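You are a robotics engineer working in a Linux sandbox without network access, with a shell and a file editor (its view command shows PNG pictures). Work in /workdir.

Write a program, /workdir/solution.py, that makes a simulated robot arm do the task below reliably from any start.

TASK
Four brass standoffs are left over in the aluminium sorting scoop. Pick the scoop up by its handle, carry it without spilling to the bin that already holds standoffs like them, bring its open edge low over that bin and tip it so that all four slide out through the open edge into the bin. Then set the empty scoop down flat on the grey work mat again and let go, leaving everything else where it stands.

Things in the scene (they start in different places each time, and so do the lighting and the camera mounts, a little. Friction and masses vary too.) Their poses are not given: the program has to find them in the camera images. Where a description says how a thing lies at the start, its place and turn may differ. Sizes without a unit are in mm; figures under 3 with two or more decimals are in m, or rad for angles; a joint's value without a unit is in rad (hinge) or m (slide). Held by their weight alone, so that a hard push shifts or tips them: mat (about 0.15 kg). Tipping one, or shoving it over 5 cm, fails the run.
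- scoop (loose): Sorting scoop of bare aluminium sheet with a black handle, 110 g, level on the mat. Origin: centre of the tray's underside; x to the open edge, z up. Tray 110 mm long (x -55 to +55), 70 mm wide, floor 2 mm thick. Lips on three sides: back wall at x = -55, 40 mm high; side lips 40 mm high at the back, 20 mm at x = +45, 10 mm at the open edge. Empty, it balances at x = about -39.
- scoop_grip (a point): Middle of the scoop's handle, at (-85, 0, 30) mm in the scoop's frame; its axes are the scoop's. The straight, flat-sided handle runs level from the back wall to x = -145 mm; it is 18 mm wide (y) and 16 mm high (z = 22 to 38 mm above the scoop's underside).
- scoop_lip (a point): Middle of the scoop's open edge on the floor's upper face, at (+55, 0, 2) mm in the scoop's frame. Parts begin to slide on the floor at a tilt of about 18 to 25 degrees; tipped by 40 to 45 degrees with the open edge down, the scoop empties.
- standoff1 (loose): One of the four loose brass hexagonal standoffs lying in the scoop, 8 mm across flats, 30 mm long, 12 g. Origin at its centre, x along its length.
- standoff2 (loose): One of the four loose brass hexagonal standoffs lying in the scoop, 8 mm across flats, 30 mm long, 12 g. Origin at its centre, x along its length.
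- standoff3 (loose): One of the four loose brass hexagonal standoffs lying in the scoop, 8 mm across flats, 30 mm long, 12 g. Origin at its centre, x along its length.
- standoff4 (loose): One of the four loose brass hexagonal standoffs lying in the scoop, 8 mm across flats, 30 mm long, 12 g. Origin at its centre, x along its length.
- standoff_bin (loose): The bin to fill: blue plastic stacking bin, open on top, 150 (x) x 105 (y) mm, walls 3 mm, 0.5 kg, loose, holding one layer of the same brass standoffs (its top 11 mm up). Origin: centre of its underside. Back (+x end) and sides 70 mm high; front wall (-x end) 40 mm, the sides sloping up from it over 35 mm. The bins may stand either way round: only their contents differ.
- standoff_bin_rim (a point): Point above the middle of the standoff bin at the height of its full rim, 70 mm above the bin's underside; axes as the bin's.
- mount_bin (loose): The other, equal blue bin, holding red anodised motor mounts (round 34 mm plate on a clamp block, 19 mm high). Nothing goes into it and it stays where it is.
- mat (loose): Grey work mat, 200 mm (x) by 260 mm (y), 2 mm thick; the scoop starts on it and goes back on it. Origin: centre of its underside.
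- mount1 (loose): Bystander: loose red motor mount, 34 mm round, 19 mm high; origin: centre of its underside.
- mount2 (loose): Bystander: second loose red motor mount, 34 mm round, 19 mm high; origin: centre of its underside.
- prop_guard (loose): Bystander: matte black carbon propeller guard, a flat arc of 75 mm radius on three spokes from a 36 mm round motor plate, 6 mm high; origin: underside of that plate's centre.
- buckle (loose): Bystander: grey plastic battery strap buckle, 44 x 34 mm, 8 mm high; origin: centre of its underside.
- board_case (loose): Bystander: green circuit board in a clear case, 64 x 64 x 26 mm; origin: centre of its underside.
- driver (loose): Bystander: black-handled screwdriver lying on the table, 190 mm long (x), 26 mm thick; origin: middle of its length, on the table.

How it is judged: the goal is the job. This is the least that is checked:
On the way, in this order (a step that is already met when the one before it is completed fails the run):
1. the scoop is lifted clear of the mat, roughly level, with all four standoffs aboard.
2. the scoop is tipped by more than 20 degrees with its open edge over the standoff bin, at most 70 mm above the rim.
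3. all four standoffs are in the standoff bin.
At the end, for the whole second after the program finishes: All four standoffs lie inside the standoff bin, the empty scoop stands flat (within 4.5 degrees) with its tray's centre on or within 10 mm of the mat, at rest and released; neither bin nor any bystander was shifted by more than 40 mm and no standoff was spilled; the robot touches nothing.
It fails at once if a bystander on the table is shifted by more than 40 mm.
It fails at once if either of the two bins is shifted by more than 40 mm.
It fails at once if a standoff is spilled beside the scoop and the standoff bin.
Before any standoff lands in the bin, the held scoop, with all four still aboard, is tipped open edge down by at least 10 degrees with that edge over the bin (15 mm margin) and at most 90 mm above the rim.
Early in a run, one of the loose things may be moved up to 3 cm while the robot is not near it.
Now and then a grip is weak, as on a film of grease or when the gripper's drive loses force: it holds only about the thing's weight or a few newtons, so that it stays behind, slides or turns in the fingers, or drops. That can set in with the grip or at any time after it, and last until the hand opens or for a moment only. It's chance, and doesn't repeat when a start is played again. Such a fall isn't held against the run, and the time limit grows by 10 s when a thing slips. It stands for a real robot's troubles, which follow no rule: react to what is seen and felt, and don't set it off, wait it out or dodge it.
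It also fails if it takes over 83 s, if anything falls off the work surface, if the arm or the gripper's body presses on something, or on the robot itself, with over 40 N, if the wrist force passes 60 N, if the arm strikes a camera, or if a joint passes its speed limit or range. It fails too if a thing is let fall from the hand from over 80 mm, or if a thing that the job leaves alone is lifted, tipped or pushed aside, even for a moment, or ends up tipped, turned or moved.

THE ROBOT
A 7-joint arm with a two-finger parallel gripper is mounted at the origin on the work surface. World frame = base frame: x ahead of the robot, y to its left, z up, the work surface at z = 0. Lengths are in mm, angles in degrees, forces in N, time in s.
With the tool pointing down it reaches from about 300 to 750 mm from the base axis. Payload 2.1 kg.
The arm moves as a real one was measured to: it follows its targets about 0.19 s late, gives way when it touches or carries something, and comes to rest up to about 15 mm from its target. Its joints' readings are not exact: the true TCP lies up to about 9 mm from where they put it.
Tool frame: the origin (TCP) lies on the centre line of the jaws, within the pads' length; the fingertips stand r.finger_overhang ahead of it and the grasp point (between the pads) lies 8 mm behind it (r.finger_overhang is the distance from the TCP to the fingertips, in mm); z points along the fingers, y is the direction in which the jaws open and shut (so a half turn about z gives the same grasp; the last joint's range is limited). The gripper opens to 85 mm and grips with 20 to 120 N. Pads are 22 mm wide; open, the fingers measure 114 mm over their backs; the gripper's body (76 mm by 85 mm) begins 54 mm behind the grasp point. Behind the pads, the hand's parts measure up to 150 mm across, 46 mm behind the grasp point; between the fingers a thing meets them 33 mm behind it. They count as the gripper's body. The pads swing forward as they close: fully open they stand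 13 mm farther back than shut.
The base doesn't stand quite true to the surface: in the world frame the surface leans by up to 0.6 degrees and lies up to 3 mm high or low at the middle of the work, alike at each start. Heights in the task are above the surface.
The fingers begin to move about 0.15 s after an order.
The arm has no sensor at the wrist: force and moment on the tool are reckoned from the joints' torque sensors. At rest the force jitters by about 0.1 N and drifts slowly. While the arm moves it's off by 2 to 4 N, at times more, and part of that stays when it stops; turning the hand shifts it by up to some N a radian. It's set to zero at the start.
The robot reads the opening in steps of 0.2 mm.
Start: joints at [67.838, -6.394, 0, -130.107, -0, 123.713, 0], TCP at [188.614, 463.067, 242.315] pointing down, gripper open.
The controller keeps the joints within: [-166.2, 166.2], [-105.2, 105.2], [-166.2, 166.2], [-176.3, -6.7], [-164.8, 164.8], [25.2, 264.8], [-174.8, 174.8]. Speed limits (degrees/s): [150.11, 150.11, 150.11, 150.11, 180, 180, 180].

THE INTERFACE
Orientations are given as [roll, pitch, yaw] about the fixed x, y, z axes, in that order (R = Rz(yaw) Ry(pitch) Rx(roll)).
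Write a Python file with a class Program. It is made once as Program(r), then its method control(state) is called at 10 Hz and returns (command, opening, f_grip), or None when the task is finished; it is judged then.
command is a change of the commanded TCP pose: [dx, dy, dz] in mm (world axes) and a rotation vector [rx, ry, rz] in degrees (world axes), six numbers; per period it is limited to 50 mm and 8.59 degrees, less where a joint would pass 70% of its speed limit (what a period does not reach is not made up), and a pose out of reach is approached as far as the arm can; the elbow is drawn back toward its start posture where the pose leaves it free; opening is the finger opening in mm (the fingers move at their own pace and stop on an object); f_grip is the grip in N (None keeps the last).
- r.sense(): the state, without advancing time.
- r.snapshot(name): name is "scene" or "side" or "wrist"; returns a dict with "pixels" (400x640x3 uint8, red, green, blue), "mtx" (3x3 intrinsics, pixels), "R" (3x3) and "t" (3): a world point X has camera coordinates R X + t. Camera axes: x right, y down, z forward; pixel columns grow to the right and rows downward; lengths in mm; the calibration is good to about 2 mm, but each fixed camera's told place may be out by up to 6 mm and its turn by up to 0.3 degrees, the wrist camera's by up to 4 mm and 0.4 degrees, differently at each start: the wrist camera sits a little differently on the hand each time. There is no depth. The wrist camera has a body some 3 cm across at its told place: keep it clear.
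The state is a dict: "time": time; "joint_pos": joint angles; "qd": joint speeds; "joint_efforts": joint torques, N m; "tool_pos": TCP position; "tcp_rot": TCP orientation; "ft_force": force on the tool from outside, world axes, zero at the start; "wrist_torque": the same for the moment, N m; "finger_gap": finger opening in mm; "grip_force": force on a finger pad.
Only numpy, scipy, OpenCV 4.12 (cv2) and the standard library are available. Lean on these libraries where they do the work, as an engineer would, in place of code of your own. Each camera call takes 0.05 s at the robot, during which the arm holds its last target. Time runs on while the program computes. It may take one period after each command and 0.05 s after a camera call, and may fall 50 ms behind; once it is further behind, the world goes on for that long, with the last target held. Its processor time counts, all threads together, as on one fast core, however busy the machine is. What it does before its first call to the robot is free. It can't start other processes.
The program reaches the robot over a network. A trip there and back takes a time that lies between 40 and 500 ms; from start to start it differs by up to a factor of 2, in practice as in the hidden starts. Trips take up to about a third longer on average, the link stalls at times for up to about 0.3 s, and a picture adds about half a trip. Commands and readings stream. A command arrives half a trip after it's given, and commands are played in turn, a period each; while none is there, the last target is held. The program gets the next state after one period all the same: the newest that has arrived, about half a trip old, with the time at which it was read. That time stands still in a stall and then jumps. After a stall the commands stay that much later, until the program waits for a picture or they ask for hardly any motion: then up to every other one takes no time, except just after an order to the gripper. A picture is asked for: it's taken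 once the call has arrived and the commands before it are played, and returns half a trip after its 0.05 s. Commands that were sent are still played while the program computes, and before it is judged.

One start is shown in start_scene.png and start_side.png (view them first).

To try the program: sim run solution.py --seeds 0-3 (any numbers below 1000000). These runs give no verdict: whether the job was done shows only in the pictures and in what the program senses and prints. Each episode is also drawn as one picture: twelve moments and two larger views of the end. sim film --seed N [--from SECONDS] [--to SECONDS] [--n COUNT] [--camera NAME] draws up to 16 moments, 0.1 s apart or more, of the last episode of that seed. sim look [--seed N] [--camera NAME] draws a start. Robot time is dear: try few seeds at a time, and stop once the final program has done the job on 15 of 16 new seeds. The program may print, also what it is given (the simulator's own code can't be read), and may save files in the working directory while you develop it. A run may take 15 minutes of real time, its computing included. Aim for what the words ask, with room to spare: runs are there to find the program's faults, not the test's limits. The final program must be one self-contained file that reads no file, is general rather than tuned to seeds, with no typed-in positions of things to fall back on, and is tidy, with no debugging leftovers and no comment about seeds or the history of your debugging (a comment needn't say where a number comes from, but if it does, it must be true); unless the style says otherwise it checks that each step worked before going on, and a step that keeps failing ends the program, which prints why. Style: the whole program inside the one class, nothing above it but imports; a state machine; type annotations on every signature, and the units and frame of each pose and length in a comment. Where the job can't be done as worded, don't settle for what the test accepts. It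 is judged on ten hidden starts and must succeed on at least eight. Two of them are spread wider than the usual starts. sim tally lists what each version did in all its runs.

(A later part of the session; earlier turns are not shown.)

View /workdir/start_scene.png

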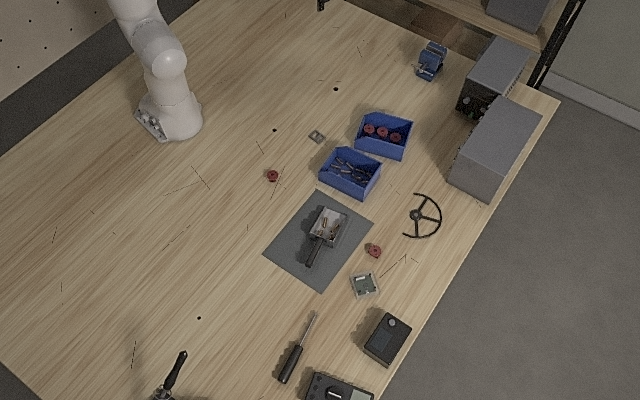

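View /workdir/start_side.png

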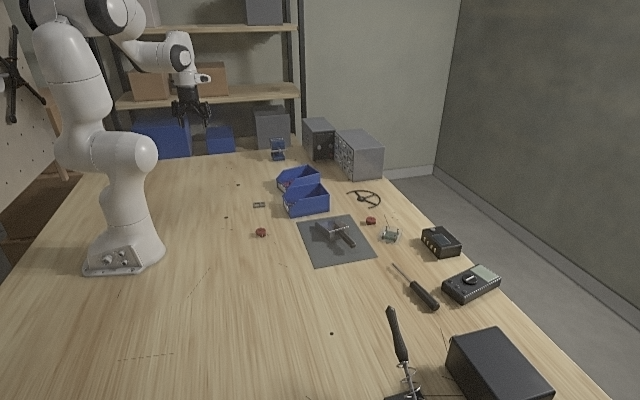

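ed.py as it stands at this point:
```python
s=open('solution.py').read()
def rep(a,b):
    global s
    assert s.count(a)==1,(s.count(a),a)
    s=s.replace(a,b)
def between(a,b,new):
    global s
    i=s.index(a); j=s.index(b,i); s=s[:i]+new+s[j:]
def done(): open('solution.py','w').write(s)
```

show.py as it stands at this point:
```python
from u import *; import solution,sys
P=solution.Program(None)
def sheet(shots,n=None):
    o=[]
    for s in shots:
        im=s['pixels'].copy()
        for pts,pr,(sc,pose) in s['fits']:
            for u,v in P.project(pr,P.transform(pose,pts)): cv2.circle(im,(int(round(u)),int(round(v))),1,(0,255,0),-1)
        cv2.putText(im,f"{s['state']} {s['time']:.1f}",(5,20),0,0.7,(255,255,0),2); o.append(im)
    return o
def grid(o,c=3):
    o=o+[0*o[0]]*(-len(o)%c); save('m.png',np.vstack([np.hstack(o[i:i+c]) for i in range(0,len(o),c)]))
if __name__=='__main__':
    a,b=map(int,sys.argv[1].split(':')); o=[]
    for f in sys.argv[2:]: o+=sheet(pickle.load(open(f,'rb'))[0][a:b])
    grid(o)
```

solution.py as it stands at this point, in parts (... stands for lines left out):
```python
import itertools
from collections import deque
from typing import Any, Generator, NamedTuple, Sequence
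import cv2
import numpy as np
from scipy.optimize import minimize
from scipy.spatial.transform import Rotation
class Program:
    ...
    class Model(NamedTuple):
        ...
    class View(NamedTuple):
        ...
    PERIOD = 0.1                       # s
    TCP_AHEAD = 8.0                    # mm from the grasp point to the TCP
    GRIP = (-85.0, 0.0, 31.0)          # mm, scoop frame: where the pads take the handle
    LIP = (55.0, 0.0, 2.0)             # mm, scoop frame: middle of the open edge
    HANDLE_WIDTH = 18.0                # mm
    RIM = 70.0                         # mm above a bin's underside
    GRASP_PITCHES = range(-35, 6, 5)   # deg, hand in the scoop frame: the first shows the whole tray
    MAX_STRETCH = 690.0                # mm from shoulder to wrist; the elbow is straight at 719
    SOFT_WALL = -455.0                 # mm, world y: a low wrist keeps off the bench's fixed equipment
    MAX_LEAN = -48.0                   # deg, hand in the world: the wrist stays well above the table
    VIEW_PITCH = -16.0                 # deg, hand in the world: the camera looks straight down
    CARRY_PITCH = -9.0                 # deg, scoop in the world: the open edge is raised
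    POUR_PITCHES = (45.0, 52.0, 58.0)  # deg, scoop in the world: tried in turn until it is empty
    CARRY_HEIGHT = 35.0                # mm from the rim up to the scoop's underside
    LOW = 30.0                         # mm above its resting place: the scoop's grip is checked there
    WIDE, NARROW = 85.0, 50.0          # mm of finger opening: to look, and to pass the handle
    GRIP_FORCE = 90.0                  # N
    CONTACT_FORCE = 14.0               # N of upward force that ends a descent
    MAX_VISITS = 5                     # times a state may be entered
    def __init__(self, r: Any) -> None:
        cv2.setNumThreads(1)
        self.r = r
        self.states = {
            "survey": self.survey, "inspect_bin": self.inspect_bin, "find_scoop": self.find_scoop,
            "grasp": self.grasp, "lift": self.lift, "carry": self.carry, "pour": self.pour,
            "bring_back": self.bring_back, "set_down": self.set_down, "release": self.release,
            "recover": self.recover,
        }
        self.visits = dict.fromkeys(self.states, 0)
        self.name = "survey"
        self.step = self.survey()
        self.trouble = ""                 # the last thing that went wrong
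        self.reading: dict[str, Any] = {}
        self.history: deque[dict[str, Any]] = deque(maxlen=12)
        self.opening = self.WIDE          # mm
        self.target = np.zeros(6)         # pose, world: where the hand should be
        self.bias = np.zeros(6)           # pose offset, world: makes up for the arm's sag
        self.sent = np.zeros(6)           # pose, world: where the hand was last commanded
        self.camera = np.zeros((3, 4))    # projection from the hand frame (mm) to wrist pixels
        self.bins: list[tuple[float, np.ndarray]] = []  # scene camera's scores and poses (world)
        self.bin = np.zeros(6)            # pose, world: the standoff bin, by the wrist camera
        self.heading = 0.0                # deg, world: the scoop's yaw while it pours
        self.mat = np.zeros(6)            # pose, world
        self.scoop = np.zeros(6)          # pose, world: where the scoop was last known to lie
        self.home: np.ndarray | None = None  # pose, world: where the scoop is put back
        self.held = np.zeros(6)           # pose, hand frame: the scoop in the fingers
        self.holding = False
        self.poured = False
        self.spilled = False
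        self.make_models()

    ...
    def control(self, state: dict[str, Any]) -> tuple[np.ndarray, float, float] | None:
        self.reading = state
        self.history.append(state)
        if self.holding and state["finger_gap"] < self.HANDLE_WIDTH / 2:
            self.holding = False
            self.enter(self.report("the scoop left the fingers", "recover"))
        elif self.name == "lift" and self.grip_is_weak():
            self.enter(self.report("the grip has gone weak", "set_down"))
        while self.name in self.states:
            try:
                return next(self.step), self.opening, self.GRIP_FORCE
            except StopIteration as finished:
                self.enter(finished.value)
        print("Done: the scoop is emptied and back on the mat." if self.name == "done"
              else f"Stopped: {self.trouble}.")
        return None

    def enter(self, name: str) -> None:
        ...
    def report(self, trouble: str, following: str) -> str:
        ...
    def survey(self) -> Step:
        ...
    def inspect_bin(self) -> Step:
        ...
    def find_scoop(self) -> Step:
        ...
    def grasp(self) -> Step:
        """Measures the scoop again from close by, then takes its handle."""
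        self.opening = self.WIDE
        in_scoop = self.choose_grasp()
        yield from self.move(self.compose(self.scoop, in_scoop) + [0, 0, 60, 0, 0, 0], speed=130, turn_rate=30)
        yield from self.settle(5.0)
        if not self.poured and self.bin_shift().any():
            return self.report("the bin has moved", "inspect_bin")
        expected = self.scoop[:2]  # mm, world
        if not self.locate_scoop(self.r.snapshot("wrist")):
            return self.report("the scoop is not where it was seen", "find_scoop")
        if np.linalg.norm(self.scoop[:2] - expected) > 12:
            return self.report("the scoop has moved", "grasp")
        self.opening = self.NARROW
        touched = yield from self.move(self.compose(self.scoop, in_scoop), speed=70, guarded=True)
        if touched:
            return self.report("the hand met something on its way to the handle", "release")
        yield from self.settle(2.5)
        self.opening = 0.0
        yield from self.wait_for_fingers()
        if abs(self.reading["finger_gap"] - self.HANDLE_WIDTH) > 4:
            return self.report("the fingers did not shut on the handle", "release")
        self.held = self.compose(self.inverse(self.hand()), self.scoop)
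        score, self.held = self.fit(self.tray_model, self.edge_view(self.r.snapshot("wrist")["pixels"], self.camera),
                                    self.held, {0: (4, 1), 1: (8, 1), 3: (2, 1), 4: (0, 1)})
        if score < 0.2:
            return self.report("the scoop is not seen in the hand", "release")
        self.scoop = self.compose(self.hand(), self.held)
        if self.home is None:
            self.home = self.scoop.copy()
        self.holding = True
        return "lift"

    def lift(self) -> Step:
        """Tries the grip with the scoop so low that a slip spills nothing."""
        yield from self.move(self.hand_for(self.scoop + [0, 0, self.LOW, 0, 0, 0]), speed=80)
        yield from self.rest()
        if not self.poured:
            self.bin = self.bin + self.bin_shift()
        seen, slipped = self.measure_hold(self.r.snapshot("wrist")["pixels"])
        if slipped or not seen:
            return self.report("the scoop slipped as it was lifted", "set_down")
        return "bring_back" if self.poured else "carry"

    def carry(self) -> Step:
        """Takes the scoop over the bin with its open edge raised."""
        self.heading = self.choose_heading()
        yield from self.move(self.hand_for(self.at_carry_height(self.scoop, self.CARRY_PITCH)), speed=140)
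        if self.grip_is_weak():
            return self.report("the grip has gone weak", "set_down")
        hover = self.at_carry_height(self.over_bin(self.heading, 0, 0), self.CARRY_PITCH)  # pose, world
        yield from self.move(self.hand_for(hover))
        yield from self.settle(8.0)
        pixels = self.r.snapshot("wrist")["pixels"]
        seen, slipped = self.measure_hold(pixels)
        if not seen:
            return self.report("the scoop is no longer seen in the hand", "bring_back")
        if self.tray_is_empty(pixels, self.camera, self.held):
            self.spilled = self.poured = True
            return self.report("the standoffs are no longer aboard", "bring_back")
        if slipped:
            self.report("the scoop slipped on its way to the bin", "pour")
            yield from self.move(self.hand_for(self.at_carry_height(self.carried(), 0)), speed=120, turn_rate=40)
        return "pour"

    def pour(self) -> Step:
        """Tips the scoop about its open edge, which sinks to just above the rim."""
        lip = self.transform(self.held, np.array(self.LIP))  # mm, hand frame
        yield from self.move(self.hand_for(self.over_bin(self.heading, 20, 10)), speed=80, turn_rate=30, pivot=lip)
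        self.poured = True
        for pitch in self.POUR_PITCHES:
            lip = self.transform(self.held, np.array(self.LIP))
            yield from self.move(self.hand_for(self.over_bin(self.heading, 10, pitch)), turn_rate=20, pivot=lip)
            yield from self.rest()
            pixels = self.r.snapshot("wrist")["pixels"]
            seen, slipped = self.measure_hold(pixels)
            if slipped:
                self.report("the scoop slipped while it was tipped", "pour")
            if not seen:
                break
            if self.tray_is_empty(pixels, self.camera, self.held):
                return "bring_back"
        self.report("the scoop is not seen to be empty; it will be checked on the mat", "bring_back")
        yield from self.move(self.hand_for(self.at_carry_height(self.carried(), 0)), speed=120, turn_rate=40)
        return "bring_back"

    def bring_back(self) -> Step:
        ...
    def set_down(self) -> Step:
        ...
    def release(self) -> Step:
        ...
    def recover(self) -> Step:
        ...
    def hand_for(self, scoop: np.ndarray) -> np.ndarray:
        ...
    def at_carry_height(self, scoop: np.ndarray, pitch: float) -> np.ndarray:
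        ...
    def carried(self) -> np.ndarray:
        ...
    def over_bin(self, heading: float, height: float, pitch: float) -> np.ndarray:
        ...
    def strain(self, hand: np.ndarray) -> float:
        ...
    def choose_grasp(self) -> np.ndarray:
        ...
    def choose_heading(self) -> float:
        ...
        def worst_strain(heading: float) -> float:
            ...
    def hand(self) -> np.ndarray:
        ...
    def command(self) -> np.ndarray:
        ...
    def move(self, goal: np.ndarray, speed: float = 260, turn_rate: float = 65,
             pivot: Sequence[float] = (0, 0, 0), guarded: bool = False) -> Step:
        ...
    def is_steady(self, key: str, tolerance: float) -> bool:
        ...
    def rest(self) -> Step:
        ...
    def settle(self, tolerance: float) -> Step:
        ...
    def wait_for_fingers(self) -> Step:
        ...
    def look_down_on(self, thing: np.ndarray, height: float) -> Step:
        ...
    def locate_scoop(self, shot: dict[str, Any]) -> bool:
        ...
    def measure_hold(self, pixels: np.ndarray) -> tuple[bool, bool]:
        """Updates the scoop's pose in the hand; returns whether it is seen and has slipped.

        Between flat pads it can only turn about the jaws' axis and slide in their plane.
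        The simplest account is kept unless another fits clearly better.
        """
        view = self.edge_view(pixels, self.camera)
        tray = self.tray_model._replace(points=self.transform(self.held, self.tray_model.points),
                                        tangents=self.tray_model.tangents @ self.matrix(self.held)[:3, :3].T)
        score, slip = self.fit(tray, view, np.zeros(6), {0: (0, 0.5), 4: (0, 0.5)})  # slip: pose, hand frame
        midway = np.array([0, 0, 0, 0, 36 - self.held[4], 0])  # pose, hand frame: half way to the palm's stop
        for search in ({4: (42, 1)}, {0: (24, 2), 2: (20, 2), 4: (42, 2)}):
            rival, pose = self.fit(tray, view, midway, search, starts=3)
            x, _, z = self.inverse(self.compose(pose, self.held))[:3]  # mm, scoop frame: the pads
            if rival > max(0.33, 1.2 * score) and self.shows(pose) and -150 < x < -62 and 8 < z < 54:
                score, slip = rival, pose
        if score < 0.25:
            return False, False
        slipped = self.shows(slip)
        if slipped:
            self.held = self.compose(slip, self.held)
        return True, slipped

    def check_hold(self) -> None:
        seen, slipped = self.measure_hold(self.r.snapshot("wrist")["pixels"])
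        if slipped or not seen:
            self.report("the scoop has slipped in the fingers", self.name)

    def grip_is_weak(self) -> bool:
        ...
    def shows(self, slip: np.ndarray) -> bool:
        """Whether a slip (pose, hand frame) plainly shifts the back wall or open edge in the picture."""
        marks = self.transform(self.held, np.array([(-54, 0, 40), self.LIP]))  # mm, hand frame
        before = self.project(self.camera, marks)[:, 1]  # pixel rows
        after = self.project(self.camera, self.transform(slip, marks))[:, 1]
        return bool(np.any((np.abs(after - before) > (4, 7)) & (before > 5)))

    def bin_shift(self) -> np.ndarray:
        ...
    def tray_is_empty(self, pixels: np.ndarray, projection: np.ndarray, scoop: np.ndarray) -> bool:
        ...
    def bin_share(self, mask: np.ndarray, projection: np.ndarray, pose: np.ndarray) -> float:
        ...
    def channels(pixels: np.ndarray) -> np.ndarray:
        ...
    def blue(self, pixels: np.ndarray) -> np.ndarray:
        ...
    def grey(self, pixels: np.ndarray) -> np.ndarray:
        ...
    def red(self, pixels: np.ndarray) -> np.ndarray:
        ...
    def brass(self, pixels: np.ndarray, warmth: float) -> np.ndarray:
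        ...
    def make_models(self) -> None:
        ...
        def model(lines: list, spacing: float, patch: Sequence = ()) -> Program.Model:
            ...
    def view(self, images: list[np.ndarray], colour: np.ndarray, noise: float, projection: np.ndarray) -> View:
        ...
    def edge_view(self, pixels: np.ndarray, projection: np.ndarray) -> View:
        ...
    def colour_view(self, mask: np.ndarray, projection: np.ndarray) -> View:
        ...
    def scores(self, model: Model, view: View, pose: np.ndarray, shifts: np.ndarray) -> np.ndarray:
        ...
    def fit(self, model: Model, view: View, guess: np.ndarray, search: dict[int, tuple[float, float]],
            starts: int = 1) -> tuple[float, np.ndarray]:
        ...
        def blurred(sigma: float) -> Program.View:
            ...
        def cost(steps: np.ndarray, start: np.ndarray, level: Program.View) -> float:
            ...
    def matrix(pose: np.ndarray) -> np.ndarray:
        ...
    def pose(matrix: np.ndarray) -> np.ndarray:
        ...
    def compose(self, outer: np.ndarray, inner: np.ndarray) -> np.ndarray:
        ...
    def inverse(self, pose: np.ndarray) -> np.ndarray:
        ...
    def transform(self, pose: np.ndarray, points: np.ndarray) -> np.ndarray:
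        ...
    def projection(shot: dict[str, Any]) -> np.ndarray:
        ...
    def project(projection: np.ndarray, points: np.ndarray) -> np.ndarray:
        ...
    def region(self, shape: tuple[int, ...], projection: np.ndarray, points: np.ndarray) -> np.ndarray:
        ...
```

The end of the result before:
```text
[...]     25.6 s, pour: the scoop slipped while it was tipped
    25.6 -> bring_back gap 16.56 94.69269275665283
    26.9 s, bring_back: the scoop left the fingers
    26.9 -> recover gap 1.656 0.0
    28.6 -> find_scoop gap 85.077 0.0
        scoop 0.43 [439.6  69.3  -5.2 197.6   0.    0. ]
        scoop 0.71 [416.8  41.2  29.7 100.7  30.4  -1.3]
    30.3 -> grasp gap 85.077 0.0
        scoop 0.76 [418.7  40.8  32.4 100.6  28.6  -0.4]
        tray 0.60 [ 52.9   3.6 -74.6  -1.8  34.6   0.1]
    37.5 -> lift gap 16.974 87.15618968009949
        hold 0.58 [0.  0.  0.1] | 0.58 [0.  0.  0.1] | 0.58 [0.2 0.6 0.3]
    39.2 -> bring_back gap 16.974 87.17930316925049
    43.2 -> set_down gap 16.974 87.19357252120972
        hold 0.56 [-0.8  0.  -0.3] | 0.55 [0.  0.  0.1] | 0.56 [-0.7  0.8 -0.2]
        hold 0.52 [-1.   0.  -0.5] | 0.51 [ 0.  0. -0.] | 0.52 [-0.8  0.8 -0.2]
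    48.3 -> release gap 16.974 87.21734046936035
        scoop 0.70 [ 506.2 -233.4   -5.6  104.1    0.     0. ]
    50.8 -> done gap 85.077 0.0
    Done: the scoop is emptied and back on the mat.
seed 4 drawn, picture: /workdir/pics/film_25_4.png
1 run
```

```bash
cd /workdir; python3 - <<'E'
from ed import *
rep('''        score, self.held = self.fit(self.tray_model, self.edge_view(self.r.snapshot("wrist")["pixels"], self.camera),
                                    self.held, {0: (4, 1), 1: (8, 1), 3: (2, 1), 4: (0, 1)})
''','''        self.gripped = self.r.snapshot("wrist")["pixels"]
        score, self.held = self.fit(self.tray_model, self.edge_view(self.gripped, self.camera),
                                    self.held, {0: (4, 1), 1: (8, 1), 3: (2, 1), 4: (0, 1)})
''')
rep('''        seen, slipped = self.measure_hold(self.r.snapshot("wrist")["pixels"])
        if slipped or not seen:
            return self.report("the scoop slipped as it was lifted", "set_down")
''','''        pixels = self.r.snapshot("wrist")["pixels"]
        if self.tray_drift(pixels) > 3:
            self.measure_hold(pixels)
            return self.report("the scoop slipped as it was lifted", "set_down")
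''')
rep("    def check_hold(",'''    def tray_drift(self, pixels: np.ndarray) -> float:
        """By how many pixels the rear of the tray has moved in the wrist picture since it was gripped."""
        margin = 24  # pixels
        rear = np.array([(-64, -24, 38), (-64, 24, 38), (0, -24, 2), (0, 24, 2)])  # mm, scoop frame
        corners = self.project(self.camera, self.transform(self.held, rear)).astype(int).clip(margin)
        (left, top), (right, bottom) = corners.min(axis=0), corners.max(axis=0)
        match = cv2.matchTemplate(pixels[top - margin:bottom + margin, left - margin:right + margin],
                                  self.gripped[top:bottom, left:right], cv2.TM_CCOEFF_NORMED)
        _, best, _, place = cv2.minMaxLoc(match)
        return float(np.linalg.norm(np.subtract(place, margin))) if best > 0.4 else np.inf

    def check_hold(''')
rep("        self.holding = False\n        self.poured","        self.gripped = np.zeros(0)        # the wrist picture just after the fingers shut\n        self.holding = False\n        self.poured")
done()
E
python3 - <<'E'
from show import *
P=solution.Program(None); mm=cv2.minMaxLoc
def m(x):
    r=mm(x); print(round(r[1],2),end=' '); return r
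cv2.minMaxLoc=m
for f in sorted(glob.glob('old/r*.pkl'))+sorted(glob.glob('d/r*.pkl')):
    sh,log,cam=pickle.load(open(f,'rb')); sh=[s for s in sh if s['cam']=='wrist']; P.camera=cam
    for a,b in zip(sh,sh[1:]):
        if a['state']=='grasp' and b['state']=='lift':
            P.gripped=a['pixels']; P.held=b['held']; print(f[-12:],round(P.tray_drift(b['pixels']),1), 'rise',round(b['hand'][2]-a['hand'][2]))
E
```

```text
0.93 45352847.pkl 0.0 rise 10
0.99 59650735.pkl 0.0 rise 11
0.99 98350339.pkl 0.0 rise 10
0.99 60363684.pkl 0.0 rise 10
0.99 47975147.pkl 2.0 rise 11
0.99 77326088.pkl 0.0 rise 10
0.99 49787242.pkl 0.0 rise 10
0.99 61595051.pkl 0.0 rise 11
0.99 44834279.pkl 0.0 rise 10
0.99 77090914.pkl 0.0 rise 10
0.99 67384560.pkl 0.0 rise 10
0.99 07595951.pkl 0.0 rise 10
0.99 11331979.pkl 0.0 rise 10
0.94 53506581.pkl 0.0 rise 10
0.99 28744425.pkl 0.0 rise 11
0.99 28744425.pkl 0.0 rise 11
0.99 51395627.pkl 0.0 rise 10
0.99 05389484.pkl 0.0 rise 10
0.79 66589732.pkl 3.2 rise 20
0.86 50656194.pkl 0.0 rise 20
0.98 50656194.pkl 0.0 rise 18
0.98 86673276.pkl 0.0 rise 18
0.98 86673276.pkl 0.0 rise 22
```

```bash
cd /workdir; python3 - <<'E'
from ed import *
between("    def tray_drift(","        (left, top)",'''    def load_drift(self, pixels: np.ndarray) -> float:
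        """By how many pixels the standoffs have moved in the wrist picture since the scoop was gripped."""
        margin = 24  # pixels
        floor = np.array(list(itertools.product((-24, 35), (-27, 27), (8,))))  # mm, scoop frame
        corners = self.project(self.camera, self.transform(self.held, floor)).astype(int).clip(margin)
''')
rep('''        if self.tray_drift(pixels) > 3:
            self.measure_hold(pixels)
''','''        drifted = not self.poured and self.load_drift(pixels) > 3.5
        seen, slipped = self.measure_hold(pixels)
        if drifted or slipped or not seen:
''')
done()
E
cat > t9.py <<'E'
from show import *
P=solution.Program(None); mm=cv2.minMaxLoc
def m(x):
    r=mm(x); print(round(r[1],2),end=' '); return r
cv2.minMaxLoc=m
for f in sorted(glob.glob('old/r*.pkl'))+sorted(glob.glob('d/r*.pkl')):
    sh,log,cam=pickle.load(open(f,'rb')); sh=[s for s in sh if s['cam']=='wrist']; P.camera=cam
    for a,b in zip(sh,sh[1:]):
        if a['state']=='grasp' and b['state']=='lift':
            P.gripped=a['pixels']; P.held=b['held']; print(f[-12:],round(P.load_drift(b['pixels']),1), 'rise',round(b['hand'][2]-a['hand'][2]),'theta',round(b['held'][4]))
E
python3 t9.py; python3 - <<'E'
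from show import *
o=[]
for f in sorted(glob.glob('d/r*.pkl'))[:2]:
    sh=[s for s in pickle.load(open(f,'rb'))[0] if s['cam']=='wrist']; o+=[sh[4]['pixels'],sh[5]['pixels']]
grid(o,2)
E
```

View /workdir/m.png

```text
0.98 45352847.pkl 0.0 rise 10 theta 16
0.99 59650735.pkl 0.0 rise 11 theta 36
0.99 98350339.pkl 0.0 rise 10 theta 37
0.99 60363684.pkl 0.0 rise 10 theta 36
0.99 47975147.pkl 2.0 rise 11 theta 36
0.99 77326088.pkl 0.0 rise 10 theta 36
0.99 49787242.pkl 0.0 rise 10 theta 27
0.99 61595051.pkl 0.0 rise 11 theta 36
1.0 44834279.pkl 0.0 rise 10 theta 36
1.0 77090914.pkl 0.0 rise 10 theta 36
0.99 67384560.pkl 0.0 rise 10 theta 36
0.99 07595951.pkl 0.0 rise 10 theta 36
1.0 11331979.pkl 0.0 rise 10 theta 36
0.97 53506581.pkl 0.0 rise 10 theta 16
0.99 28744425.pkl 0.0 rise 11 theta 36
0.99 28744425.pkl 5.0 rise 11 theta 37
0.99 51395627.pkl 0.0 rise 10 theta 36
1.0 05389484.pkl 0.0 rise 10 theta 36
0.88 66589732.pkl 12.0 rise 20 theta 15
0.93 50656194.pkl 13.0 rise 20 theta 26
0.99 50656194.pkl 0.0 rise 18 theta 26
0.99 86673276.pkl 0.0 rise 18 theta 31
0.93 86673276.pkl 4.0 rise 22 theta 35
```

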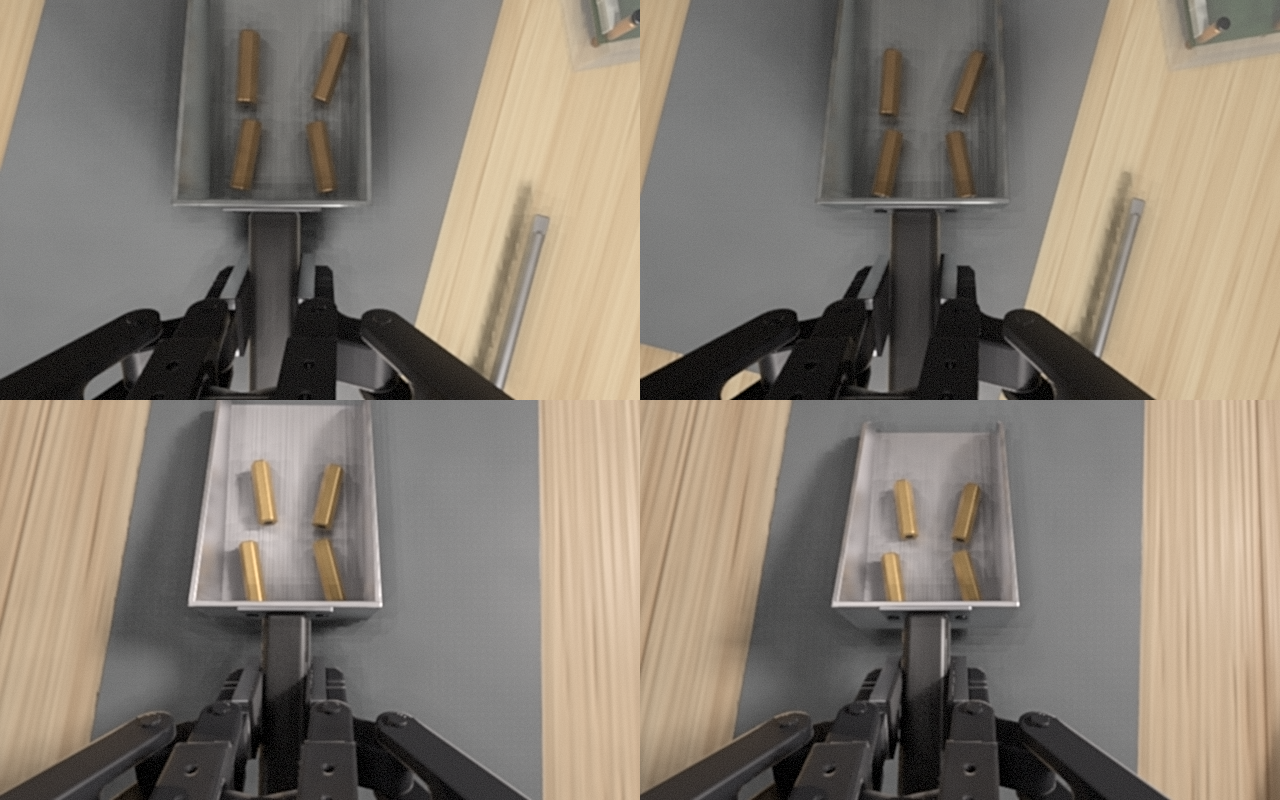

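```bash
cd /workdir; python3 - <<'E'
from ed import *
rep("        return bool(np.any((np.abs(after - before) > (4, 7)) & (before > 5)))","        return bool(np.any(np.abs(after - before) > (4, 7 if before[1] > 5 else 22)))")
rep('''plainly shifts the back wall or open edge in the picture."""''','''plainly shifts the back wall or open edge in the picture.

        An open edge beyond the top of the picture is known less well and must shift further.
        """''')
rep("8 < z < 54","12 < z < 48")
done()
E
awk 'length>120{print FILENAME": "FNR": "length}' solution.py; sed -n 1,420p solution.py
```

```text
import itertools
from collections import deque
from typing import Any, Generator, NamedTuple, Sequence

import cv2
import numpy as np
from scipy.optimize import minimize
from scipy.spatial.transform import Rotation


class Program:
    """Empties the sorting scoop into the standoff bin and puts it back on the mat.

    Lengths are in mm, angles in degrees, forces in N and times in s.
    A pose is [x, y, z, yaw, pitch, roll] with R = Rz(yaw) Ry(pitch) Rx(roll), in the
    world frame unless its comment says otherwise; a positive pitch lowers the +x end.
    The hand frame has its origin between the pads, z from the fingertips to the wrist,
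    y along the jaws' travel and x toward the wrist camera, which so overlooks the tray.

    Each state is a generator that yields one command per period and returns the name
    of the next state.
    """

    Step = Generator[np.ndarray, None, Any]

    class Model(NamedTuple):
        points: np.ndarray    # on the thing's edges: mm, the thing's frame
        tangents: np.ndarray  # the edges' unit directions, the thing's frame
        patch: np.ndarray     # on faces of the thing's colour: mm, the thing's frame

    class View(NamedTuple):
        projection: np.ndarray  # 3x4, from mm in the frame of the fit to pixels
        field: np.ndarray       # per pixel: edge direction (cos, sin of twice its angle), colour match

    PERIOD = 0.1                       # s
    TCP_AHEAD = 8.0                    # mm from the grasp point to the TCP
    GRIP = (-85.0, 0.0, 31.0)          # mm, scoop frame: where the pads take the handle
    LIP = (55.0, 0.0, 2.0)             # mm, scoop frame: middle of the open edge
    HANDLE_WIDTH = 18.0                # mm
    RIM = 70.0                         # mm above a bin's underside
    GRASP_PITCHES = range(-35, 6, 5)   # deg, hand in the scoop frame: the first shows the whole tray
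    MAX_STRETCH = 690.0                # mm from shoulder to wrist; the elbow is straight at 719
    SOFT_WALL = -455.0                 # mm, world y: a low wrist keeps off the bench's fixed equipment
    MAX_LEAN = -48.0                   # deg, hand in the world: the wrist stays well above the table
    VIEW_PITCH = -16.0                 # deg, hand in the world: the camera looks straight down
    CARRY_PITCH = -9.0                 # deg, scoop in the world: the open edge is raised
    POUR_PITCHES = (45.0, 52.0, 58.0)  # deg, scoop in the world: tried in turn until it is empty
    CARRY_HEIGHT = 35.0                # mm from the rim up to the scoop's underside
    LOW = 30.0                         # mm above its resting place: the scoop's grip is checked there
    WIDE, NARROW = 85.0, 50.0          # mm of finger opening: to look, and to pass the handle
    GRIP_FORCE = 90.0                  # N
    CONTACT_FORCE = 14.0               # N of upward force that ends a descent
    MAX_VISITS = 5                     # times a state may be entered

    def __init__(self, r: Any) -> None:
        cv2.setNumThreads(1)
        self.r = r
        self.states = {
            "survey": self.survey, "inspect_bin": self.inspect_bin, "find_scoop": self.find_scoop,
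            "grasp": self.grasp, "lift": self.lift, "carry": self.carry, "pour": self.pour,
            "bring_back": self.bring_back, "set_down": self.set_down, "release": self.release,
            "recover": self.recover,
        }
        self.visits = dict.fromkeys(self.states, 0)
        self.name = "survey"
        self.step = self.survey()
        self.trouble = ""                 # the last thing that went wrong
        self.reading: dict[str, Any] = {}
        self.history: deque[dict[str, Any]] = deque(maxlen=12)
        self.opening = self.WIDE          # mm
        self.target = np.zeros(6)         # pose, world: where the hand should be
        self.bias = np.zeros(6)           # pose offset, world: makes up for the arm's sag
        self.sent = np.zeros(6)           # pose, world: where the hand was last commanded
        self.camera = np.zeros((3, 4))    # projection from the hand frame (mm) to wrist pixels
        self.bins: list[tuple[float, np.ndarray]] = []  # scene camera's scores and poses (world)
        self.bin = np.zeros(6)            # pose, world: the standoff bin, by the wrist camera
        self.heading = 0.0                # deg, world: the scoop's yaw while it pours
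        self.mat = np.zeros(6)            # pose, world
        self.scoop = np.zeros(6)          # pose, world: where the scoop was last known to lie
        self.home: np.ndarray | None = None  # pose, world: where the scoop is put back
        self.held = np.zeros(6)           # pose, hand frame: the scoop in the fingers
        self.gripped = np.zeros(0)        # the wrist picture just after the fingers shut
        self.holding = False
        self.poured = False
        self.spilled = False
        self.make_models()

    # ------------------------------------------------------------------ state machine

    def control(self, state: dict[str, Any]) -> tuple[np.ndarray, float, float] | None:
        self.reading = state
        self.history.append(state)
        if self.holding and state["finger_gap"] < self.HANDLE_WIDTH / 2:
            self.holding = False
            self.enter(self.report("the scoop left the fingers", "recover"))
        elif self.name == "lift" and self.grip_is_weak():
            self.enter(self.report("the grip has gone weak", "set_down"))
        while self.name in self.states:
            try:
                return next(self.step), self.opening, self.GRIP_FORCE
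            except StopIteration as finished:
                self.enter(finished.value)
        print("Done: the scoop is emptied and back on the mat." if self.name == "done"
              else f"Stopped: {self.trouble}.")
        return None

    def enter(self, name: str) -> None:
        self.name = name
        if name in self.states:
            self.visits[name] += 1
            self.step = self.states[name]()
            if self.visits[name] > self.MAX_VISITS:
                self.trouble = f"'{name}' was tried {self.MAX_VISITS} times; last, {self.trouble}"
                self.name = "failed"

    def report(self, trouble: str, following: str) -> str:
        """Notes what went wrong and passes on the state that deals with it."""
        self.trouble = trouble
        print(f"{self.reading['time']:.1f} s, {self.name}: {trouble}")
        return following

    # ------------------------------------------------------------------ states

    def survey(self) -> Step:
        """Finds the mat and both bins roughly in the scene camera."""
        self.target = self.hand()
        self.sent = self.target.copy()
        yield np.zeros(6)
        wrist = self.r.snapshot("wrist")
        self.camera = self.projection(wrist) @ self.matrix(self.hand())
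        shot = self.r.snapshot("scene")
        pixels, projection = shot["pixels"], self.projection(shot)
        reach = np.array([520.0, 0, 0, 0, 0, 0])  # pose, world: middle of the space in reach
        score, self.mat = self.fit(self.mat_model, self.colour_view(self.grey(pixels), projection),
                                   reach, {0: (256, 16), 1: (560, 16), 3: (90, 15)}, starts=2)
        if score < 0.45:
            return self.report("the scene camera does not show the mat", "survey")
        self.scoop = self.mat + [0, 0, 2, 0, 0, 0]
        view = self.colour_view(self.blue(pixels), projection)
        self.bins = []
        for _ in range(2):
            score, pose = self.fit(self.box_model, view, reach,
                                   {0: (256, 16), 1: (560, 16), 3: (90, 18)}, starts=3)
            if score < 0.25:
                return self.report("the scene camera does not show both bins", "survey")
            self.bins.append((score, pose))
            view.field[self.region(pixels.shape[:2], projection, self.transform(pose, self.box_model.points))] = 0
        self.bins.sort(key=lambda found: self.bin_share(self.red(pixels), projection, found[1]))
        return "inspect_bin"

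    def inspect_bin(self) -> Step:
        """Measures a bin with the wrist camera and makes sure that it holds standoffs."""
        _, rough = self.bins[0]
        pixels, projection = yield from self.look_down_on(rough, 215)
        score, self.bin = self.fit(self.bin_model, self.colour_view(self.blue(pixels), projection),
                                   rough, {0: (60, 6), 1: (60, 6), 2: (0, 4), 3: (180, 10)}, starts=3)
        if score < 0.6:
            return self.report("the wrist camera does not show the bin", "inspect_bin")
        if (self.bin_share(self.red(pixels), projection, self.bin)
                >= self.bin_share(self.brass(pixels, 1.15), projection, self.bin)):
            self.bins.reverse()
            return self.report("this bin holds no standoffs", "inspect_bin")
        return "find_scoop"

    def find_scoop(self) -> Step:
        """Finds the scoop, however it is turned, near the place where it was last known."""
        self.opening = self.WIDE
        for offset in (0, -110, 110):  # mm along the world's y
            guess = self.scoop * [1, 1, 0, 1, 0, 0] + [0, offset, self.mat[2] + 2, 0, 0, 0]
            pixels, projection = yield from self.look_down_on(guess, 185 if self.home is None else 225)
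            if self.home is None:
                _, self.mat = self.fit(self.mat_model, self.colour_view(self.grey(pixels), projection),
                                       self.mat, {0: (48, 6), 1: (48, 6), 2: (0, 4), 3: (12, 4)})
            view = self.edge_view(pixels, projection)
            score, pose = self.fit(self.scoop_model, view, guess,
                                   {0: (110, 5), 1: (120, 5), 2: (0, 4), 3: (180, 6)}, starts=4)
            if score < 0.65 and self.home is not None:  # after a fall it may lean on a bin
                leaning = self.fit(self.scoop_model, view, guess + [0, 0, 55, 0, 36, 0],
                                   {0: (45, 5), 1: (90, 5), 2: (45, 15), 3: (18, 6), 4: (32, 8), 5: (0, 5)}, starts=5)
                score, pose = leaning if leaning[0] > 1.1 * score else (score, pose)
            if score > 0.55:
                self.scoop = pose
                return "grasp"
        return self.report("the scoop is not in sight", "failed")

    def grasp(self) -> Step:
        """Measures the scoop again from close by, then takes its handle."""
        self.opening = self.WIDE
        in_scoop = self.choose_grasp()
        yield from self.move(self.compose(self.scoop, in_scoop) + [0, 0, 60, 0, 0, 0], speed=130, turn_rate=30)
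        yield from self.settle(5.0)
        if not self.poured and self.bin_shift().any():
            return self.report("the bin has moved", "inspect_bin")
        expected = self.scoop[:2]  # mm, world
        if not self.locate_scoop(self.r.snapshot("wrist")):
            return self.report("the scoop is not where it was seen", "find_scoop")
        if np.linalg.norm(self.scoop[:2] - expected) > 12:
            return self.report("the scoop has moved", "grasp")
        self.opening = self.NARROW
        touched = yield from self.move(self.compose(self.scoop, in_scoop), speed=70, guarded=True)
        if touched:
            return self.report("the hand met something on its way to the handle", "release")
        yield from self.settle(2.5)
        self.opening = 0.0
        yield from self.wait_for_fingers()
        if abs(self.reading["finger_gap"] - self.HANDLE_WIDTH) > 4:
            return self.report("the fingers did not shut on the handle", "release")
        self.held = self.compose(self.inverse(self.hand()), self.scoop)
        self.gripped = self.r.snapshot("wrist")["pixels"]
        score, self.held = self.fit(self.tray_model, self.edge_view(self.gripped, self.camera),
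                                    self.held, {0: (4, 1), 1: (8, 1), 3: (2, 1), 4: (0, 1)})
        if score < 0.2:
            return self.report("the scoop is not seen in the hand", "release")
        self.scoop = self.compose(self.hand(), self.held)
        if self.home is None:
            self.home = self.scoop.copy()
        self.holding = True
        return "lift"

    def lift(self) -> Step:
        """Tries the grip with the scoop so low that a slip spills nothing."""
        yield from self.move(self.hand_for(self.scoop + [0, 0, self.LOW, 0, 0, 0]), speed=80)
        yield from self.rest()
        if not self.poured:
            self.bin = self.bin + self.bin_shift()
        pixels = self.r.snapshot("wrist")["pixels"]
        drifted = not self.poured and self.load_drift(pixels) > 3.5
        seen, slipped = self.measure_hold(pixels)
        if drifted or slipped or not seen:
            return self.report("the scoop slipped as it was lifted", "set_down")
        return "bring_back" if self.poured else "carry"

    def carry(self) -> Step:
        """Takes the scoop over the bin with its open edge raised."""
        self.heading = self.choose_heading()
        yield from self.move(self.hand_for(self.at_carry_height(self.scoop, self.CARRY_PITCH)), speed=140)
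        if self.grip_is_weak():
            return self.report("the grip has gone weak", "set_down")
        hover = self.at_carry_height(self.over_bin(self.heading, 0, 0), self.CARRY_PITCH)  # pose, world
        yield from self.move(self.hand_for(hover))
        yield from self.settle(8.0)
        pixels = self.r.snapshot("wrist")["pixels"]
        seen, slipped = self.measure_hold(pixels)
        if not seen:
            return self.report("the scoop is no longer seen in the hand", "bring_back")
        if self.tray_is_empty(pixels, self.camera, self.held):
            self.spilled = self.poured = True
            return self.report("the standoffs are no longer aboard", "bring_back")
        if slipped:
            self.report("the scoop slipped on its way to the bin", "pour")
            yield from self.move(self.hand_for(self.at_carry_height(self.carried(), 0)), speed=120, turn_rate=40)
        return "pour"

    def pour(self) -> Step:
        """Tips the scoop about its open edge, which sinks to just above the rim."""
        lip = self.transform(self.held, np.array(self.LIP))  # mm, hand frame
        yield from self.move(self.hand_for(self.over_bin(self.heading, 20, 10)), speed=80, turn_rate=30, pivot=lip)
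        self.poured = True
        for pitch in self.POUR_PITCHES:
            lip = self.transform(self.held, np.array(self.LIP))
            yield from self.move(self.hand_for(self.over_bin(self.heading, 10, pitch)), turn_rate=20, pivot=lip)
            yield from self.rest()
            pixels = self.r.snapshot("wrist")["pixels"]
            seen, slipped = self.measure_hold(pixels)
            if slipped:
                self.report("the scoop slipped while it was tipped", "pour")
            if not seen:
                break
            if self.tray_is_empty(pixels, self.camera, self.held):
                return "bring_back"
        self.report("the scoop is not seen to be empty; it will be checked on the mat", "bring_back")
        yield from self.move(self.hand_for(self.at_carry_height(self.carried(), 0)), speed=120, turn_rate=40)
        return "bring_back"

    def bring_back(self) -> Step:
        """Takes the scoop over its place on the mat, still tipped, so that it has little to swing."""
        slope = self.carried()[4]  # deg
        yield from self.move(self.hand_for(self.at_carry_height(self.carried(), slope)), speed=120)
        self.scoop = self.home.copy()
        yield from self.move(self.hand_for(self.at_carry_height(self.scoop, min(slope, self.POUR_PITCHES[0]))))
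        yield from self.move(self.hand_for(self.at_carry_height(self.scoop, 0)), speed=120, turn_rate=45)
        return "set_down"

    def set_down(self) -> Step:
        """Lowers the scoop to where it is to stand, allowing for how it now sits in the fingers.

        One that has swung in the fingers lands on its open edge and turns flat about it.
        """
        if self.carried()[2] > self.scoop[2] + self.LOW + 15:
            self.check_hold()
            yield from self.move(self.hand_for(self.scoop + [0, 0, self.LOW, 0, 0, 0]),
                                 speed=120, turn_rate=30, guarded=True)
            yield from self.settle(5.0)
            self.check_hold()
        landed = self.hand_for(self.scoop)  # pose, world
        flat = np.r_[self.compose(self.scoop, self.inverse(self.held))[:3], landed[3:]]  # pose, world
        touched = yield from self.move(landed, speed=35, turn_rate=25, guarded=True)
        if not touched and landed[2] > flat[2] + 1:
            touched = yield from self.move(flat, speed=60, guarded=True)
        if not touched:
            yield from self.settle(2.5)
        return "release"

    def release(self) -> Step:
        """Lets go, backs away and looks whether the job is done."""
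        self.holding = False
        self.opening = self.NARROW
        yield from self.wait_for_fingers()
        yield from self.move(self.target + [0, 0, 60, 0, 0, 0], speed=100)
        self.opening = self.WIDE
        yield from self.wait_for_fingers()
        shot = self.r.snapshot("wrist")
        if not self.locate_scoop(shot):
            return self.report("the scoop is not seen standing flat", "find_scoop")
        if not self.poured:
            return "grasp"
        if not self.tray_is_empty(shot["pixels"], self.projection(shot), self.scoop):
            self.poured = False
            return self.report("a standoff is still in the scoop", "grasp")
        on_mat = self.compose(self.inverse(self.mat), self.scoop)  # pose, mat frame
        if np.any(np.abs(on_mat[:2]) > (100, 130)):
            return self.report("the scoop is off the mat", "grasp")
        return self.report("standoffs were lost on the way to the bin", "failed") if self.spilled else "done"

    def recover(self) -> Step:
        """Stops after a drop and goes to look for the scoop below."""
        self.scoop = self.compose(self.hand(), self.held)
        self.opening = self.WIDE
        yield from self.wait_for_fingers()
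        yield from self.move(self.target + [0, 0, 50, 0, 0, 0])
        return "find_scoop"

    # ------------------------------------------------------------------ planning

    def hand_for(self, scoop: np.ndarray) -> np.ndarray:
        """The hand's pose (world) that puts the held scoop at the given pose (world).

        A scoop that has swung too far in the fingers is left sloping toward its open edge.
        """
        lip = np.array([*self.LIP, 0, 0, 0])  # pose, scoop frame
        from_lip = self.inverse(self.compose(self.held, lip))  # pose of the hand, seen from the open edge
        for slope in range(0, 60, 2):
            hand = self.compose(self.compose(scoop, lip) + [0, 0, 0, 0, slope, 0], from_lip)
            if hand[4] > self.MAX_LEAN and (self.strain(hand) < 18 or hand[4] > 0):
                break
        return hand

    def at_carry_height(self, scoop: np.ndarray, pitch: float) -> np.ndarray:
        """The scoop's pose (world) straight above or below the given one, clear of the bins."""
        dip = self.LIP[0] * max(0.0, np.sin(np.radians(pitch)))  # mm: the open edge below the origin
        return np.array([*scoop[:2], self.bin[2] + self.RIM + self.CARRY_HEIGHT + dip, scoop[3], pitch, 0])

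    def carried(self) -> np.ndarray:
        """The pose (world) of the held scoop with the hand at its target."""
        return self.compose(self.target, self.held)

    def over_bin(self, heading: float, height: float, pitch: float) -> np.ndarray:
        """The scoop's pose (world) with its open edge `height` mm above the bin's rim.

        The edge stops short of the bin's middle, so that the standoffs have room to fly.
        """
        short = self.transform(np.array([0, 0, 0, heading, 0, 0]), np.array([-12.0, 0, self.RIM + height]))
        lip = np.array([*(self.bin[:3] + short), heading, pitch, 0])  # pose, world
        return self.compose(lip, self.inverse(np.array([*self.LIP, 0, 0, 0])))

    def strain(self, hand: np.ndarray) -> float:
        """By how many mm a hand pose (world) takes the wrist beyond easy reach or the soft wall."""
        shoulder, wrist_back, wrist_aside = np.array([0, 0, 333.0]), 261.4, 88.0  # mm: the arm's build
        x, y, z = self.transform(self.inverse(hand), shoulder)  # mm, hand frame
        stretch = np.hypot(z - wrist_back, np.hypot(x, y) - wrist_aside)
        beyond = self.SOFT_WALL - self.transform(hand, np.array([0, 0, wrist_back]))[1] if hand[2] < 80 else 0
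        return max(0.0, stretch - self.MAX_STRETCH, beyond)

    def choose_grasp(self) -> np.ndarray:
        """The hand's pose (scoop frame), leaning back from the tray as far as there is room."""
        places = self.scoop, self.at_carry_height(self.scoop, self.CARRY_PITCH)  # poses, world
        return min((np.array([*self.GRIP, 0, pitch, 0]) for pitch in self.GRASP_PITCHES),
                   key=lambda grasp: max(self.strain(self.compose(place, grasp)) for place in places))

    def choose_heading(self) -> float:
        """The yaw (deg, world) to pour at: square to the bin's long side, as far as reach allows."""
        square = self.bin[3] + 90 + 180 * round((self.home[3] - self.bin[3] - 90) / 180)

        def worst_strain(heading: float) -> float:
            return max(self.strain(self.compose(self.over_bin(heading, 20, pitch), self.inverse(self.held)))
                       for pitch in (self.CARRY_PITCH, self.POUR_PITCHES[-1]))

        return min((square + turn for turn in sorted(range(-45, 46, 5), key=abs)), key=worst_strain)

    # ------------------------------------------------------------------ motion

    def hand(self) -> np.ndarray:
        """The hand's measured pose (world)."""
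        tool = Rotation.from_euler("xyz", self.reading["tcp_rot"], degrees=True)
        turn = tool * Rotation.from_euler("y", 180, degrees=True)
        pose = np.r_[self.reading["tool_pos"] + turn.apply([0, 0, self.TCP_AHEAD]),
                     turn.as_euler("ZYX", degrees=True)]
        pose[3] %= 360
        return pose

    def command(self) -> np.ndarray:
        """The change of TCP pose (mm and deg, world axes) that brings the hand to its target."""
        old, new = self.matrix(self.sent), self.matrix(self.target + self.bias)
        self.sent = self.target + self.bias
        shift = (new - old) @ [0, 0, -self.TCP_AHEAD, 1]
        return np.r_[shift[:3], Rotation.from_matrix(new[:3, :3] @ old[:3, :3].T).as_rotvec(degrees=True)]

    def move(self, goal: np.ndarray, speed: float = 260, turn_rate: float = 65,
             pivot: Sequence[float] = (0, 0, 0), guarded: bool = False) -> Step:
        """Moves the hand smoothly to `goal` (pose, world); returns whether it met something.

        `speed` (mm/s) and `turn_rate` (deg/s) are peaks; `pivot` (mm, hand frame) goes
        in a straight line. A guarded move ends when the hand is pushed upward.
        """
        offset = np.array([*pivot, 0, 0, 0], float)
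        start, end = self.compose(self.target, offset), self.compose(goal, offset)
        span = end - start
        duration = max(0.7, 1.5 * np.linalg.norm(span[:3]) / speed, 1.5 * np.linalg.norm(span[3:]) / turn_rate)
        unloaded = self.reading["ft_force"][2]
        for u in np.linspace(0, 1, int(duration / self.PERIOD) + 2)[1:]:
```

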